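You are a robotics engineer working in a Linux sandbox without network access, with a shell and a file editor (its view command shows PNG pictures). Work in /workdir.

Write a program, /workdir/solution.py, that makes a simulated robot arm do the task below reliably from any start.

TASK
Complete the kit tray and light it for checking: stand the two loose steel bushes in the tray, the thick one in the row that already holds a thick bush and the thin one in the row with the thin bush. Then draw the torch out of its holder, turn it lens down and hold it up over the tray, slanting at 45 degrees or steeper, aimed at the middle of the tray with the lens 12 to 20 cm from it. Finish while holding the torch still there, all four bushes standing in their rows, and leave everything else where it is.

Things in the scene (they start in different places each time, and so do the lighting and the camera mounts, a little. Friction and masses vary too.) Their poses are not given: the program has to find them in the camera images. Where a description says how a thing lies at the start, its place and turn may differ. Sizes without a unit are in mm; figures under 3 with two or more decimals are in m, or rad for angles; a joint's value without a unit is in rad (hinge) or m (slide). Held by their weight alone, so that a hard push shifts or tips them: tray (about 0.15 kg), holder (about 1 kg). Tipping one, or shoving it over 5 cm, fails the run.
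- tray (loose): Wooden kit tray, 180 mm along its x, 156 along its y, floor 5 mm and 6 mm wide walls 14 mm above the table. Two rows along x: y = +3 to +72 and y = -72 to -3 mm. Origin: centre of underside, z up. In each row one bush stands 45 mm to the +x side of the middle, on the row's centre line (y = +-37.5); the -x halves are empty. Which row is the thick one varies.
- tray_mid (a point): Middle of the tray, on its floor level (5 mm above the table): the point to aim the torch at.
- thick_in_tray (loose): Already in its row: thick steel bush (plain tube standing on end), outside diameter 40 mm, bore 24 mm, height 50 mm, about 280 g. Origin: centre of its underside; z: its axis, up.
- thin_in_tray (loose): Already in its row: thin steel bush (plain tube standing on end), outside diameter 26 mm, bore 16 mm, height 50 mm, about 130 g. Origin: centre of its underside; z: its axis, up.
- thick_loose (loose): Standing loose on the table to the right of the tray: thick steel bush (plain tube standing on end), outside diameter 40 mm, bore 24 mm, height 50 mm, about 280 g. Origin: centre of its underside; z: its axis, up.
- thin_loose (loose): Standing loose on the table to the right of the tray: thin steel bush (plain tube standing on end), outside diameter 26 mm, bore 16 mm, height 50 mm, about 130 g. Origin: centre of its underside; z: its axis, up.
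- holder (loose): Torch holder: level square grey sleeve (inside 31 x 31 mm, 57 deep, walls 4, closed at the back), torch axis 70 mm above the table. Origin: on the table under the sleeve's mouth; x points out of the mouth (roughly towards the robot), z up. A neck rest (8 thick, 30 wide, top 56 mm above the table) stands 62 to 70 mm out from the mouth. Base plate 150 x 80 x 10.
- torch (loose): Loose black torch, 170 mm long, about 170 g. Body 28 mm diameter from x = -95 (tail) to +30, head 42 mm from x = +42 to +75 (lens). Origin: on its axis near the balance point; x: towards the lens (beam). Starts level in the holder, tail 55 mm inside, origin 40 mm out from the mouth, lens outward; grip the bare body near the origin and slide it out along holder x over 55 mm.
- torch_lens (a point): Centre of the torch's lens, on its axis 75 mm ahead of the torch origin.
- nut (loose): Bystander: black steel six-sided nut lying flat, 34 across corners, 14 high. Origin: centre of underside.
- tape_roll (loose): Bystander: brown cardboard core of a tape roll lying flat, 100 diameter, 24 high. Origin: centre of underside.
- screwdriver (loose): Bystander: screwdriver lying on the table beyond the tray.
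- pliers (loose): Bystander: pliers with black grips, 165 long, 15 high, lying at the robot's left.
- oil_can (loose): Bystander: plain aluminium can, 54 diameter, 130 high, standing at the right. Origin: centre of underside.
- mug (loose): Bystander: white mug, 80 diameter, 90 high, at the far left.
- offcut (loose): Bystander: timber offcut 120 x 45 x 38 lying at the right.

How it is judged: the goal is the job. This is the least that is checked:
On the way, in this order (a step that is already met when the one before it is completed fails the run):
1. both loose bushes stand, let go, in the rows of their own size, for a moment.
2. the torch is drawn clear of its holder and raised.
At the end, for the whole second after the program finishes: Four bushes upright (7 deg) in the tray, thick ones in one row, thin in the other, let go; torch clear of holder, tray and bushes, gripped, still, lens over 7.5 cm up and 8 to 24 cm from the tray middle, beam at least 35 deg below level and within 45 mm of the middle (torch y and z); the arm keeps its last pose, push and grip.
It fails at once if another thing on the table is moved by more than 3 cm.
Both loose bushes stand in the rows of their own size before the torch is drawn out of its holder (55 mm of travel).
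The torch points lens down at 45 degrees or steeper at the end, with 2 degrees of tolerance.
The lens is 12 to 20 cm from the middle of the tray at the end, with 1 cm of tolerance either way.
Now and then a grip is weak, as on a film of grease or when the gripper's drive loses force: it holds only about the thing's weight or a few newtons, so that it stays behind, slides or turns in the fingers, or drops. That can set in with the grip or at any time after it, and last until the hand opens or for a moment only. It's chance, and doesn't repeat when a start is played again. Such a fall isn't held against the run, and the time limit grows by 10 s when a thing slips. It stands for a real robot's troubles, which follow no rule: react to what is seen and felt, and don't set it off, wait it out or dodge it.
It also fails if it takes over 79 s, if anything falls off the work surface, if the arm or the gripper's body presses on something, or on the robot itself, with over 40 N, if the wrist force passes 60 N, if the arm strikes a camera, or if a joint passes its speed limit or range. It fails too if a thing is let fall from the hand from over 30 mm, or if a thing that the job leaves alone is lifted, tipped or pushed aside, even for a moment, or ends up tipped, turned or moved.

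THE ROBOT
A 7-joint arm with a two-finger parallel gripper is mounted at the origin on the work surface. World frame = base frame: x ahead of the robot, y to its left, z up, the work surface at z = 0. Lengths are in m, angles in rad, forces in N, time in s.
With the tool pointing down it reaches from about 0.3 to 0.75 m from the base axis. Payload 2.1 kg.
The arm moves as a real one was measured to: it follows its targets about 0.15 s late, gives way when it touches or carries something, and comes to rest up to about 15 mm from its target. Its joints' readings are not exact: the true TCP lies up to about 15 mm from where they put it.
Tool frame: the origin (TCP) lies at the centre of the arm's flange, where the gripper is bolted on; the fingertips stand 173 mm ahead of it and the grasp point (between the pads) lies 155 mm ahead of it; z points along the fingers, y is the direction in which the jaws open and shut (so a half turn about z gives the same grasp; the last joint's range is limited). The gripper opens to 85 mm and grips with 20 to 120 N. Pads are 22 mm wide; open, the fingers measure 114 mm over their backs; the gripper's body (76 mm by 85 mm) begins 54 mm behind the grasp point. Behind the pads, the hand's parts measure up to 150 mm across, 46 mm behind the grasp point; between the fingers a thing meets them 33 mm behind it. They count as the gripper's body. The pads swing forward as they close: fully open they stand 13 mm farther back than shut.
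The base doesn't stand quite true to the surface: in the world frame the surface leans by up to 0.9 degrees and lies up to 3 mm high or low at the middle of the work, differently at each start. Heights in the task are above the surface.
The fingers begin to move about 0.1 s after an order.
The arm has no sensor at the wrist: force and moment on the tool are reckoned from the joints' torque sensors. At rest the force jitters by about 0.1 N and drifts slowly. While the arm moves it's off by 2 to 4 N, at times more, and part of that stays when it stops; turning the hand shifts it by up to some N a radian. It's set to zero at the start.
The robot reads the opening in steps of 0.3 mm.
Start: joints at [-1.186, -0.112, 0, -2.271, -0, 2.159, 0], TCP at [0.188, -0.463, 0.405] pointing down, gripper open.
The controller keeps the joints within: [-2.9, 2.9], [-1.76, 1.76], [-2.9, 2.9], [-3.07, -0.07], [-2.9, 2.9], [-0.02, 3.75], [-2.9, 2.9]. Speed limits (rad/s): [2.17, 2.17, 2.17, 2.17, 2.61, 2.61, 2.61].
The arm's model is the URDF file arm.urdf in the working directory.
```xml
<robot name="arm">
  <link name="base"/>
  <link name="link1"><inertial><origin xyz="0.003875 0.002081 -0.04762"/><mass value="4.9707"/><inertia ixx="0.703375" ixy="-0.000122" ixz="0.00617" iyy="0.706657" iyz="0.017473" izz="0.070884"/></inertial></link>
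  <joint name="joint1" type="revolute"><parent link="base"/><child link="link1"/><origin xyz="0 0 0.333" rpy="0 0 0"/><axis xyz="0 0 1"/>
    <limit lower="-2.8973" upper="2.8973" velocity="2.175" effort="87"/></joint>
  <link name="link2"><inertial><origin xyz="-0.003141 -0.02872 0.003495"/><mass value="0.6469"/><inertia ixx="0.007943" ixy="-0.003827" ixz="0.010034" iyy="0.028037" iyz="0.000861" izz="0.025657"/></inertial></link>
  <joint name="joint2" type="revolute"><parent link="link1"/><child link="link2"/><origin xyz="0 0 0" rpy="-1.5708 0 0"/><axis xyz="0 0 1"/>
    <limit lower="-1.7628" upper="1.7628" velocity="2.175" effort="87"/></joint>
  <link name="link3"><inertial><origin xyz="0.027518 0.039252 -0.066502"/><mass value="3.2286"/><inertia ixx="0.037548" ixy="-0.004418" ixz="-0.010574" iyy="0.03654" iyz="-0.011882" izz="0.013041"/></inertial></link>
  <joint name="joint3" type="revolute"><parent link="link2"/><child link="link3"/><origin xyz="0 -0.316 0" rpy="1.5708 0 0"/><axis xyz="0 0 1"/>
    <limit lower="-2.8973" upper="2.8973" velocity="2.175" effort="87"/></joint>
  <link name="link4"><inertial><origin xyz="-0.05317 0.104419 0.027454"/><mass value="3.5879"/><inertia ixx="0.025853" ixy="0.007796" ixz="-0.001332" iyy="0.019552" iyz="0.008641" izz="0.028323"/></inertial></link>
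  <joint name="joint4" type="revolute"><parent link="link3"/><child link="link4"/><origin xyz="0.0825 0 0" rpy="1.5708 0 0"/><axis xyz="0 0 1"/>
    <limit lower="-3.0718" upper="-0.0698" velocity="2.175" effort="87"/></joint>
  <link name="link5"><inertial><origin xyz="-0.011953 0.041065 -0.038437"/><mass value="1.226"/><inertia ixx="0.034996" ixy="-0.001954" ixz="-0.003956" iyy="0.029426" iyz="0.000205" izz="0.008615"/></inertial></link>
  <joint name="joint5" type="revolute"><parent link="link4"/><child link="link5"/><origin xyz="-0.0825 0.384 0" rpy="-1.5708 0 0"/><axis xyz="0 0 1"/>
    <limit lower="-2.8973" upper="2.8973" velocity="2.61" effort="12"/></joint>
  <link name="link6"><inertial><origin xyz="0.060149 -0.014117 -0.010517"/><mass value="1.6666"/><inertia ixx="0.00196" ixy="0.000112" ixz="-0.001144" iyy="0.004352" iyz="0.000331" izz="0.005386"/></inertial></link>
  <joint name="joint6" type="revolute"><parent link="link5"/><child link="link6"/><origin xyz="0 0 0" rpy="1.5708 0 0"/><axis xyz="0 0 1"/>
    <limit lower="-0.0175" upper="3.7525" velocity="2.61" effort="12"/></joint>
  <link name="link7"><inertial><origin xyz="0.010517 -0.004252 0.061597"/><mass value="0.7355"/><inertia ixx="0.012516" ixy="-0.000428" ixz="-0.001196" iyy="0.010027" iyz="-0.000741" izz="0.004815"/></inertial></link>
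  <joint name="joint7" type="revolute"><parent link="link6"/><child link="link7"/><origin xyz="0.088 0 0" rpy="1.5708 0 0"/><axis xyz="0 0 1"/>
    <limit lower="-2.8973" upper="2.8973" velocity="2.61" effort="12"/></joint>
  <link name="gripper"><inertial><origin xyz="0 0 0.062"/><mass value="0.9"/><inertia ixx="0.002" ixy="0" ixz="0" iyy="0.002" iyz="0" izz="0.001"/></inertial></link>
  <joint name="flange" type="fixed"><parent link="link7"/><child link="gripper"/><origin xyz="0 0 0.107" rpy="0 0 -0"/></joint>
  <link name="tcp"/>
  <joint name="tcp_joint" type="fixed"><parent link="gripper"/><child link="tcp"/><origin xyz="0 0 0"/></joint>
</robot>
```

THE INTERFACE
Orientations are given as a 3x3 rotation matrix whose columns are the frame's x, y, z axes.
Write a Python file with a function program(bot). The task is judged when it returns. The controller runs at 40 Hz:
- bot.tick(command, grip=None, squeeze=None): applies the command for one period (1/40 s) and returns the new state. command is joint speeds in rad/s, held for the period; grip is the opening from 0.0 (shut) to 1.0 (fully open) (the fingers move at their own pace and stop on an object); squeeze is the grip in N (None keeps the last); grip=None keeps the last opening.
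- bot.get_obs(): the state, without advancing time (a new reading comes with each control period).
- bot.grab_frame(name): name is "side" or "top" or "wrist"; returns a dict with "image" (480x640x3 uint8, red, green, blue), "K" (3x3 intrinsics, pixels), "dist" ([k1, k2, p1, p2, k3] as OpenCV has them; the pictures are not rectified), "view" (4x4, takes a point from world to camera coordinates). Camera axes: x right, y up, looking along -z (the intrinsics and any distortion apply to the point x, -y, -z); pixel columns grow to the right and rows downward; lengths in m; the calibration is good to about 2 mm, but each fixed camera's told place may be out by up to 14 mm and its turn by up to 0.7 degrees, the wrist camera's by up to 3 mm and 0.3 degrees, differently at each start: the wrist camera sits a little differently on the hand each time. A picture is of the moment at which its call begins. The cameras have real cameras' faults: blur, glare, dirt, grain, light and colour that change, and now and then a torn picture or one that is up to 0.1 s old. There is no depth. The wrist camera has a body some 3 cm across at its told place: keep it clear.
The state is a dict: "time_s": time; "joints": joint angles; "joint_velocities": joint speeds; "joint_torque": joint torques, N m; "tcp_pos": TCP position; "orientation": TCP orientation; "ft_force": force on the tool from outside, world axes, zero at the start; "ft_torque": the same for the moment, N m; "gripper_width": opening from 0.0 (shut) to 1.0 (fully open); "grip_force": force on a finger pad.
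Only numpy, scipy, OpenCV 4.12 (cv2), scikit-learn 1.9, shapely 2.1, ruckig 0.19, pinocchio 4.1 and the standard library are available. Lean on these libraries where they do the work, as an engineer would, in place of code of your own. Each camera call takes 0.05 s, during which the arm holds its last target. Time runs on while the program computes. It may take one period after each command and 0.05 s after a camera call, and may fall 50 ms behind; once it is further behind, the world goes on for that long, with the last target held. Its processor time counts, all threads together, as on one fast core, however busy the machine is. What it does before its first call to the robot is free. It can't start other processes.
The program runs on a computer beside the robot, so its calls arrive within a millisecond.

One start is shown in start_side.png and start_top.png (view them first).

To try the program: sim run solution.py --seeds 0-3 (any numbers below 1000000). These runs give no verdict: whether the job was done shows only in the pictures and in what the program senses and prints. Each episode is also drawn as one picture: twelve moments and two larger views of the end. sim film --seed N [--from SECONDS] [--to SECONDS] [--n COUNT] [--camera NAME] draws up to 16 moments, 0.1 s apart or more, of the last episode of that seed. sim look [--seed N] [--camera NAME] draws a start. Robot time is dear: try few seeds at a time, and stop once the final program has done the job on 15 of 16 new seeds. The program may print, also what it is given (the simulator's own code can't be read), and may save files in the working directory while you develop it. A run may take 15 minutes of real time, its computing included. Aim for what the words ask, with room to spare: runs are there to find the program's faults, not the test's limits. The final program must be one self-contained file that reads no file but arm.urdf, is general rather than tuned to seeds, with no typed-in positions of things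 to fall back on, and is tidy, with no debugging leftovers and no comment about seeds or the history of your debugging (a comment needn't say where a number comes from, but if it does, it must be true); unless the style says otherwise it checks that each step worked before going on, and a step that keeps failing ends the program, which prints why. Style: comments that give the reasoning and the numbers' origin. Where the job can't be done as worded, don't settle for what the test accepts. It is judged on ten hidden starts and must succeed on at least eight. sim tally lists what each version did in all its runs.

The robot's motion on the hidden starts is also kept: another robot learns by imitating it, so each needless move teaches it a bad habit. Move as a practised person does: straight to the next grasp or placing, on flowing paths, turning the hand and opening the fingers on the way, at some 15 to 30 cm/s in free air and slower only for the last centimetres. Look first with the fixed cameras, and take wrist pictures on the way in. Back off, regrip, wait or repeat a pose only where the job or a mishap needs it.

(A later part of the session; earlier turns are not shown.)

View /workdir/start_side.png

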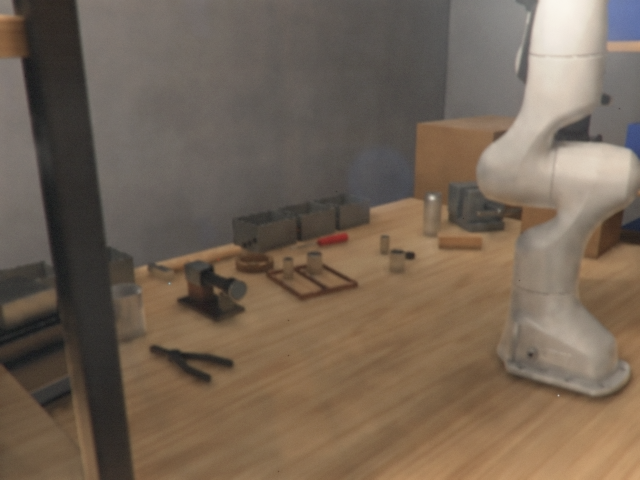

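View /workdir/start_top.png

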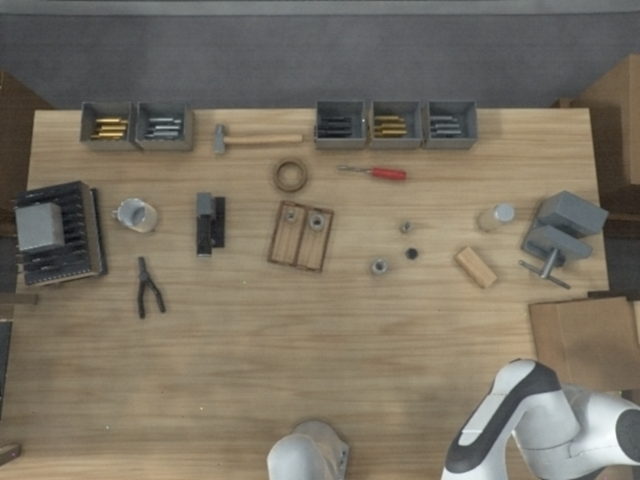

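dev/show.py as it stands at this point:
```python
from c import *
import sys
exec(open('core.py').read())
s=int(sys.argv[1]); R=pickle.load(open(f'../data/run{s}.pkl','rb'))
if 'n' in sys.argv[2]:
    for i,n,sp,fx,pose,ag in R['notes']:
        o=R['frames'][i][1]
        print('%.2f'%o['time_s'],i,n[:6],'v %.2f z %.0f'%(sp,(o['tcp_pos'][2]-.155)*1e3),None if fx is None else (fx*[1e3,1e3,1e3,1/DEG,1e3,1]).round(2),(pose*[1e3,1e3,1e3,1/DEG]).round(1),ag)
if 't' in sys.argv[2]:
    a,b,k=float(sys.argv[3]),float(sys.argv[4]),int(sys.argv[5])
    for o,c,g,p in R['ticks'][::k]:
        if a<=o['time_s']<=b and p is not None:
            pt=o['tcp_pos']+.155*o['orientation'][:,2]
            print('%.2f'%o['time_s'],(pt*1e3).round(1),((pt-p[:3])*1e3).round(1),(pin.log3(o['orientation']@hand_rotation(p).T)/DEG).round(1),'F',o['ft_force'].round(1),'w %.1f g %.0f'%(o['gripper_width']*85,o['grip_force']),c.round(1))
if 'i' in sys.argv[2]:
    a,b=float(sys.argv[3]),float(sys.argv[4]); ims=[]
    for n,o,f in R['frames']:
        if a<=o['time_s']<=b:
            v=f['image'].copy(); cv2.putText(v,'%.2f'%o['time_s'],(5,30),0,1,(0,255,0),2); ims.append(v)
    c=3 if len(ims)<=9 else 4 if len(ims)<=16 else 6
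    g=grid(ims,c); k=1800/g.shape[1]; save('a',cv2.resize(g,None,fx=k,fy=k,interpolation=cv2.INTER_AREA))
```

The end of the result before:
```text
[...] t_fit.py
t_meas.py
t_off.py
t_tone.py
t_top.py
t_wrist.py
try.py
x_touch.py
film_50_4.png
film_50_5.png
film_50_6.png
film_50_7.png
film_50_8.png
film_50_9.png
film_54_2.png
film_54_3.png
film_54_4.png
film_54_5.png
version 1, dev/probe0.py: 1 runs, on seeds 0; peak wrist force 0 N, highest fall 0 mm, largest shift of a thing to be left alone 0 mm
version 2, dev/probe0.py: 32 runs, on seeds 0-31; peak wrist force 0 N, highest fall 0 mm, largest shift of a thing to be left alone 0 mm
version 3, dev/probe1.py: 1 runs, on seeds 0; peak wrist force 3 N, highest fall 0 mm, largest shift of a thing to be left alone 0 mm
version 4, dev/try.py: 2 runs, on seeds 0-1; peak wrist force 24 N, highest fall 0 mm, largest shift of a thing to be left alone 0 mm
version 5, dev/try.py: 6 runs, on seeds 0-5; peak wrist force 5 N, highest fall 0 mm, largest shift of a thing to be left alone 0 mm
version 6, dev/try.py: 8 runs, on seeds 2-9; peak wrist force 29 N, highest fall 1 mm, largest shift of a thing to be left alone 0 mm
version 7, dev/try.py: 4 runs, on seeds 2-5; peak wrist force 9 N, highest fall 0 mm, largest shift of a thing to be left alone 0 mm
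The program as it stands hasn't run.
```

View /workdir/pics/film_54_3.png

```bash
cd /workdir/dev; python3 show.py 3 i 13.0 21; python3 show.py 3 t 12 21 4
```

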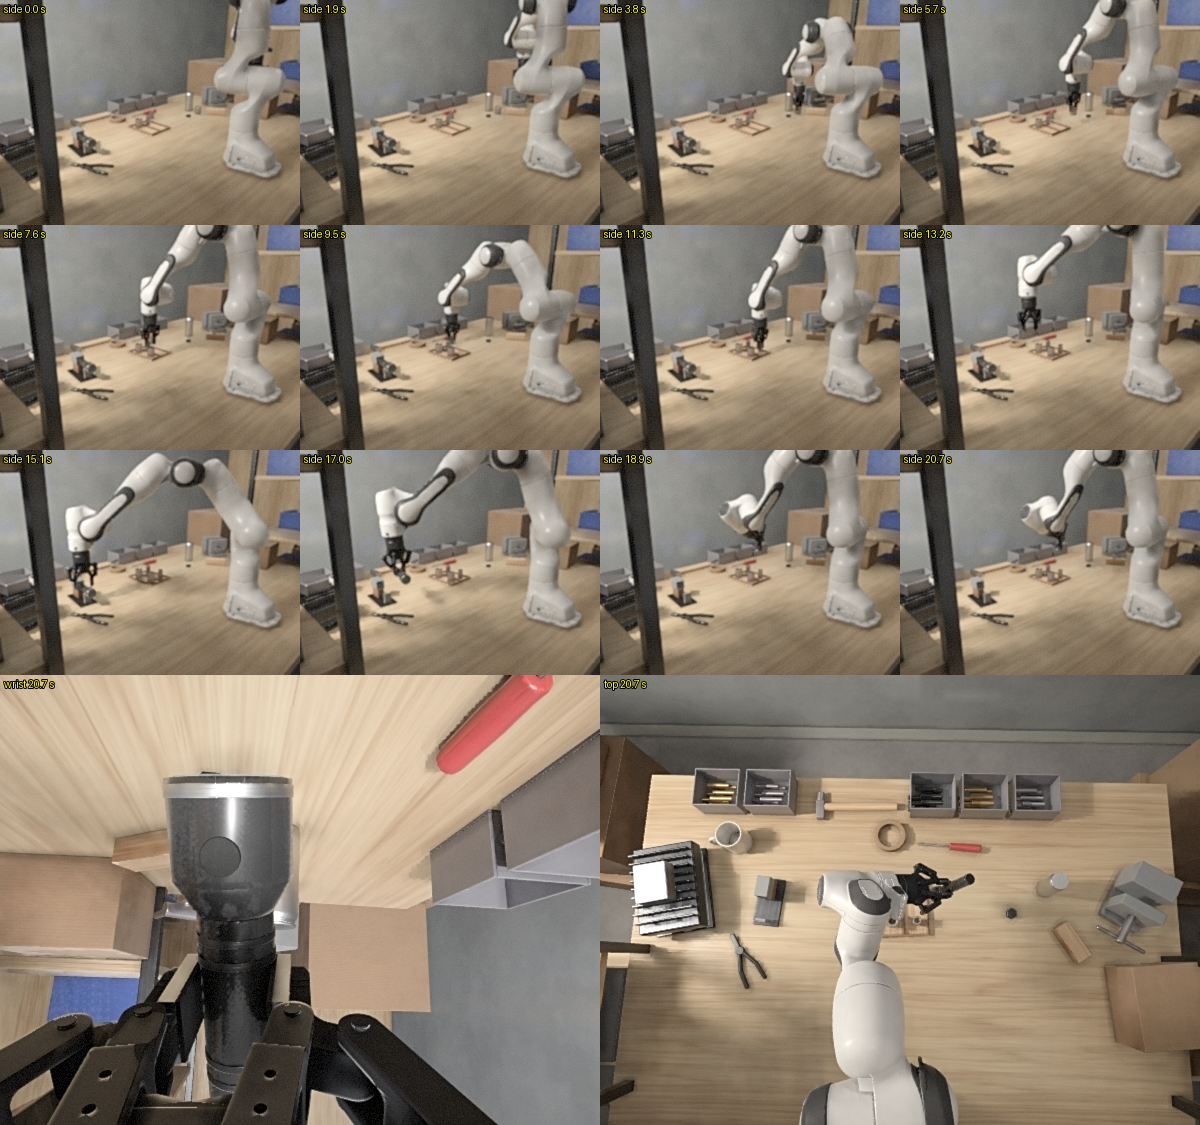

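```text
12.07 [510.4 -43.5  43.7] [-0.7 -0.6 -2. ] [-0.  -0.3  0.3] F [-2.5 -1.8 -3.9] w 44.0 g 0 [ 0.1 -0.4 -0.   0.  -0.  -0.4  0.1]
12.17 [511.5 -43.5  54.1] [ 0.4 -0.7 -4.4] [-0.  -0.4  0.4] F [-1.8 -0.8 -4. ] w 46.3 g 0 [ 0.2 -0.4 -0.1  0.1 -0.  -0.5  0.3]
12.27 [511.9 -41.2  71.6] [ 0.7 -0.5 -4. ] [-0.  -0.3  0.5] F [-0.8 -1.3 -2.9] w 60.8 g 0 [ 0.3 -0.4 -0.   0.1 -0.  -0.5  0.4]
12.37 [512.4 -32.7  92.4] [ 1.   0.5 -1.2] [-0.  -0.2  0.3] F [-2.6 -3.  -2.6] w 64.0 g 0 [ 0.4 -0.3 -0.   0.1 -0.  -0.5  0.5]
12.47 [512.9 -17.6 113.2] [1.  1.4 1.5] [-0.  -0.2  0.2] F [-2.6 -2.6 -2.7] w 64.0 g 0 [ 0.5 -0.2 -0.   0.2  0.  -0.5  0.6]
12.57 [513.1   2.8 131.8] [0.6 1.3 2.1] [-0.  -0.1  0.1] F [-0.2 -1.2 -2.5] w 64.0 g 0 [ 0.5 -0.2 -0.   0.2  0.  -0.5  0.6]
12.67 [513.6  26.7 148.5] [0.2 0.3 0.8] [-0.  -0.   0.1] F [-1.9 -1.6 -2.3] w 64.0 g 0 [ 0.5 -0.   0.   0.3 -0.  -0.3  0.6]
12.77 [514.5  51.8 163.3] [ 0.2 -0.6 -1. ] [-0.   0.   0.1] F [-3.1 -1.6 -0.2] w 64.0 g 0 [ 0.5  0.1  0.   0.3 -0.  -0.2  0.6]
12.87 [515.7  77.8 174.4] [ 0.4 -0.6 -1.7] [-0.   0.   0.1] F [-2.6 -1.1 -1.4] w 64.0 g 0 [ 0.5  0.2  0.   0.3  0.  -0.1  0.6]
12.97 [516.3 104.2 181.1] [ 0.2 -0.1 -0.4] [-0.  -0.1  0.1] F [-1.2 -2.3 -2.4] w 64.0 g 0 [ 0.5  0.2  0.   0.3  0.  -0.1  0.6]
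13.07 [516.7 130.4 184.2] [-0.3  0.1  1.6] [ 0.  -0.2  0. ] F [-2.  -1.9 -1.9] w 64.0 g 0 [ 0.4  0.3  0.   0.3  0.  -0.1  0.6]
13.17 [517.4 156.2 184.9] [-0.5 -0.1  2.3] [ 0.  -0.2  0. ] F [-3.3 -0.7 -0.5] w 64.0 g 0 [ 0.4  0.3  0.   0.4  0.  -0.1  0.6]
13.27 [518.4 181.8 183.9] [-0.4 -0.5  1.4] [ 0.  -0.2  0. ] F [-3.3 -1.  -2.2] w 64.0 g 0 [ 0.4  0.3  0.   0.4  0.  -0.1  0.5]
13.37 [519.6 207.7 182.5] [-0.1 -0.5 -0. ] [ 0.  -0.1  0. ] F [-0.6 -1.8 -1.4] w 64.0 g 0 [ 0.4  0.3  0.   0.5  0.  -0.2  0.5]
13.47 [520.9 234.  181.9] [ 0.3 -0.2 -0.7] [-0. -0.  0.] F [-1.1 -1.4 -1.7] w 64.0 g 0 [ 0.4  0.4  0.   0.5  0.  -0.2  0.5]
13.57 [522.  260.4 182.2] [ 0.5  0.2 -0.4] [-0. -0.  0.] F [-1.7 -1.8 -3.4] w 64.0 g 0 [ 0.4  0.4  0.   0.6  0.  -0.2  0.5]
13.67 [522.7 286.5 182.9] [0.3 0.3 0.3] [-0. -0.  0.] F [-2.  -1.6 -1.6] w 64.0 g 0 [ 0.3  0.4  0.   0.6  0.  -0.2  0.5]
13.77 [523.3 312.3 183.3] [0.1 0.1 0.8] [-0. -0. -0.] F [-2.2 -1.3 -0. ] w 64.0 g 0 [ 0.3  0.5  0.   0.7  0.  -0.2  0.5]
13.87 [524.1 338.  183.3] [-0.1 -0.2  0.8] [-0. -0. -0.] F [-1.5 -0.7 -1.7] w 64.0 g 0 [ 0.3  0.5  0.   0.6  0.  -0.1  0.4]
14.02 [525.4 376.2 180.3] [-0.1 -0.1 -0. ] [-0. -0. -0.] F [-1.5 -1.2  0.3] w 64.0 g 0 [0.4 0.9 0.  0.9 0.  0.2 0.5]
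14.17 [526.4 405.7 166.9] [-0.3 -0.7 -0.3] [-0.  0.  0.] F [-1.4 -0.3 -0.8] w 64.0 g 0 [0.2 0.4 0.  0.1 0.  0.6 0.2]
14.32 [526.3 421.5 148.9] [-1.4 -1.3  0.6] [-0.3  0.4  0. ] F [-2.4 -0.2 -0.7] w 64.0 g 0 [ 0.   0.2  0.1 -0.2  0.   0.6 -0.3]
14.47 [527.4 425.7 135.4] [-1.  -0.5  0.7] [-0.3  0.3 -0.1] F [-2.5  0.7  0.4] w 64.0 g 0 [-0.   0.2  0.  -0.1 -0.   0.4 -0.5]
14.62 [528.3 426.5 123.6] [-0.3  1.3  0.2] [-0.2  0.2 -0.6] F [-1.8 -1.6 -1.5] w 64.0 g 0 [ 0.   0.2 -0.  -0.   0.   0.3 -0.4]
14.77 [528.2 426.4 111.8] [-0.5  1.1 -0.4] [-0.2  0.2 -0.4] F [-2.1 -0.8 -1.5] w 64.0 g 0 [ 0.   0.2 -0.  -0.  -0.   0.3  0.1]
14.87 [528.3 426.4 104.6] [-0.4  1.  -0. ] [-0.2  0.2 -0.4] F [-1.9 -0.1 -0.7] w 64.0 g 0 [-0.   0.1  0.  -0.   0.   0.1 -0.1]
14.97 [528.4 426.5  97.7] [-0.2  1.   0.5] [-0.1  0.1 -0.4] F [-3.5  0.2 -1.1] w 64.0 g 0 [ 0.   0.   0.  -0.1 -0.   0.1  0.1]
15.07 [528.4 426.5  90.9] [-0.2  1.   0.7] [-0.1  0.1 -0.4] F [-1.8 -1.2 -0.9] w 64.0 g 0 [-0.  0.  0.  0. -0. -0. -0.]
15.17 [528.3 426.4  87.4] [-0.3  0.8  0.5] [-0.1  0.1 -0.4] F [-0.9  0.2 -0.7] w 64.0 g 0 [-0.   0.   0.   0.  -0.  -0.1 -0. ]
15.27 [528.1 426.2  87. ] [-0.5  0.7  0.4] [-0.2  0.2 -0.4] F [-1.4 -0.1  0.5] w 54.5 g 0 [-0. -0.  0. -0. -0.  0. -0.]
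15.37 [528.  426.2  86.9] [-0.6  0.6  0.3] [-0.2  0.2 -0.4] F [-1.2 -0.2  0.6] w 39.7 g 0 [-0. -0.  0. -0. -0.  0. -0.]
15.47 [528.  426.1  86.9] [-0.6  0.6  0.3] [-0.2  0.2 -0.4] F [-2.2 -0.9  1.2] w 25.6 g 62 [-0. -0.  0. -0. -0.  0. -0.]
15.62 [528.1 426.1  87.2] [-0.3  0.5  0.3] [-0.2  0.1 -0.3] F [-1.3  0.  -1. ] w 25.6 g 60 [ 0.2 -0.3 -0.1 -0.6 -0.   0.4  0.2]
15.72 [526.6 425.9  87.1] [ 1.5  0.  -0.5] [-0.1  0.1 -0.2] F [ 1.9 -0.7 -1.3] w 25.6 g 60 [ 0.2 -0.5 -0.  -0.8  0.   0.4  0.3]
15.87 [513.6 426.8  87. ] [ 2.8 -0.6 -0.6] [ 0.1 -0.1  0.5] F [-1.  -0.6 -3.3] w 25.6 g 59 [ 0.1 -0.2 -0.  -0.3  0.   0.1  0.2]
16.02 [493.7 428.7  86.5] [ 0.8 -0.5 -1.2] [ 0.  -0.1  0.8] F [-2.2 -0.4 -4.2] w 25.6 g 59 [ 0.3 -0.4 -0.  -0.6  0.   0.3  0.3]
16.12 [480.9 430.2  86.3] [-0.  -0.1 -1.3] [ 0.  -0.   0.8] F [-2.5 -0.8 -1.9] w 25.6 g 59 [ 0.1 -0.2 -0.  -0.3  0.   0.1  0.1]
16.27 [463.7 431.5  86.4] [ 0.6 -0.6 -1.2] [ 0.  -0.1  0.8] F [-1.1  0.  -3.4] w 25.6 g 59 [ 0.1 -0.1  0.  -0.1  0.   0.   0.1]
16.37 [453.1 432.2  86.5] [ 1.1 -1.  -1.1] [ 0.  -0.1  0.8] F [-2.1 -1.  -3.3] w 25.6 g 59 [ 0.  -0.1  0.   0.1  0.  -0.3  0. ]
16.52 [445.2 433.6  90.7] [ 1.6 -0.4 -2.1] [ 0.1 -0.2  0.7] F [-2.3  0.1 -4.1] w 25.6 g 59 [-0.1 -0.   0.1  0.3 -0.2 -0.5  0.2]
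16.62 [445.9 434.8  99.4] [ 2.   1.  -0.9] [ 0.5 -0.4  0.7] F [-2.  -0.4 -3.8] w 25.6 g 59 [-0.2 -0.4  0.1  0.2 -0.7 -1.   1.2]
16.77 [449.5 427.3 119.7] [-0.9  0.7 -1.9] [ 0.2 -0.2  0.4] F [-3.4  0.5 -4.4] w 25.6 g 59 [-0.2 -0.3  0.   0.  -0.5 -0.6  0.7]
16.87 [454.6 414.5 135.3] [-1.1  0.4 -1.3] [ 0.1 -0.1  0.2] F [-2.5  1.1 -3.3] w 25.6 g 59 [-0.4 -0.9  0.  -0.5 -0.9 -0.9  1.1]
17.02 [464.5 383.  160. ] [ 1.  -1.   0.9] [ 0.  -0.1  0.1] F [-0.9  1.2 -3. ] w 25.6 g 59 [-0.2 -0.3  0.  -0.1 -0.4 -0.5  0.6]
17.12 [470.4 358.9 175.1] [ 1.6 -0.2  1. ] [ 0.  -0.   0.1] F [-0.9  1.  -3. ] w 25.6 g 59 [-0.5 -0.6  0.  -0.2 -0.9 -0.9  1. ]
17.27 [477.  320.7 195.7] [ 0.4 -0.5 -0.6] [-0.1  0.   0. ] F [-1.5  0.4 -3.6] w 25.6 g 59 [-0.2 -0.2  0.  -0.1 -0.5 -0.3  0.5]
17.37 [481.6 296.  206.8] [-0.3  0.  -1.3] [-0.1  0.   0. ] F [-1.7  1.6 -3.1] w 25.6 g 59 [-0.5 -0.3  0.  -0.4 -0.9 -0.3  1.1]
17.52 [489.8 257.  214.8] [-0.  -1.  -0.2] [-0.  -0.1 -0.1] F [-1.6  2.1 -3.9] w 25.6 g 59 [-0.3 -0.1  0.  -0.2 -0.5 -0.1  0.5]
17.62 [495.1 232.2 215.8] [ 0.  -0.6  0.5] [ 0.  -0.1 -0. ] F [-1.3  1.4 -3. ] w 25.6 g 59 [-0.5 -0.1  0.  -0.4 -1.  -0.1  1.1]
17.77 [502.9 194.2 215.3] [-0.  -0.7  0. ] [ 0.  -0.  -0.1] F [-0.6  1.6 -5.2] w 25.6 g 59 [-0.3 -0.   0.  -0.2 -0.5 -0.   0.6]
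17.87 [508.1 169.8 214.8] [-0.   0.2 -0.5] [ 0.1 -0.  -0. ] F [-1.2  1.3 -3.7] w 25.6 g 59 [-0.6 -0.   0.  -0.3 -1.1 -0.   1.2]
18.02 [516.5 131.5 214.4] [ 0.5 -0.2 -0.9] [ 0.1 -0.  -0. ] F [-1.1  0.3 -3.3] w 25.6 g 59 [-0.3  0.   0.  -0.1 -0.6  0.   0.6]
18.12 [522.3 107.  214.3] [ 1.   0.6 -0.9] [ 0.2 -0.1  0. ] F [-0.3  0.4 -2.7] w 25.6 g 59 [-0.6  0.1 -0.  -0.2 -1.2  0.   1.3]
18.27 [530.   68.4 214.4] [ 0.9 -0.1 -0.8] [ 0.2 -0.1  0. ] F [ 0.4  2.1 -4.7] w 25.6 g 59 [-0.3  0.1  0.  -0.1 -0.6  0.   0.7]
18.37 [534.5  43.6 215.4] [0.2 0.3 0.1] [ 0.3 -0.1  0.1] F [-0.2  0.1 -5. ] w 25.6 g 60 [-0.7  0.2 -0.  -0.1 -1.2  0.   1.3]
18.52 [541.3   4.9 216.8] [-0.9 -0.5  1.5] [ 0.2 -0.1  0. ] F [-0.4  0.7 -5. ] w 25.6 g 60 [-0.4  0.2  0.  -0.  -0.6 -0.   0.7]
18.62 [546.5 -19.7 216.9] [-1.   0.2  1.6] [ 0.2 -0.1  0.1] F [ 0.8  0.8 -4.4] w 25.6 g 60 [-0.6  0.4  0.   0.1 -1.3 -0.1  1.5]
18.77 [554.9 -57.6 215.5] [-0.5 -0.2  0.2] [ 0.1 -0.  -0. ] F [-0.5  0.7 -4.5] w 25.6 g 60 [-0.2  0.2 -0.   0.2 -0.5 -0.3  0.7]
18.87 [559.6 -78.6 214.2] [-1.   0.5 -1. ] [0.2 0.1 0.1] F [-1.7 -1.5 -3.7] w 25.6 g 60 [-0.3  0.3 -0.   0.2 -0.6 -0.   0.8]
19.02 [ 567.2 -100.6  215.8] [-1.3 -0.2  0.5] [0.  0.1 0. ] F [-0.8 -0.9 -4. ] w 25.6 g 60 [-0.  -0.1 -0.  -0.1 -0.1  0.3  0. ]
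19.12 [ 572.5 -106.5  216.6] [-0.5  0.3  1.3] [0.1 0.2 0.1] F [-1.  -1.4 -3.6] w 25.6 g 60 [ 0.  -0.  -0.1 -0.1  0.2  0.1 -0.2]
19.27 [ 573.8 -107.8  215.9] [-0.7  0.5  0.6] [0.1 0.2 0.1] F [-1.2 -1.3 -2.3] w 25.6 g 60 [ 0. -0. -0. -0.  0.  0. -0.]
19.37 [ 573.8 -107.8  215.9] [-0.7  0.5  0.6] [0.1 0.2 0.1] F [-1.4 -1.6 -2.5] w 25.6 g 60 [ 0.  0. -0.  0. -0.  0.  0.]
```

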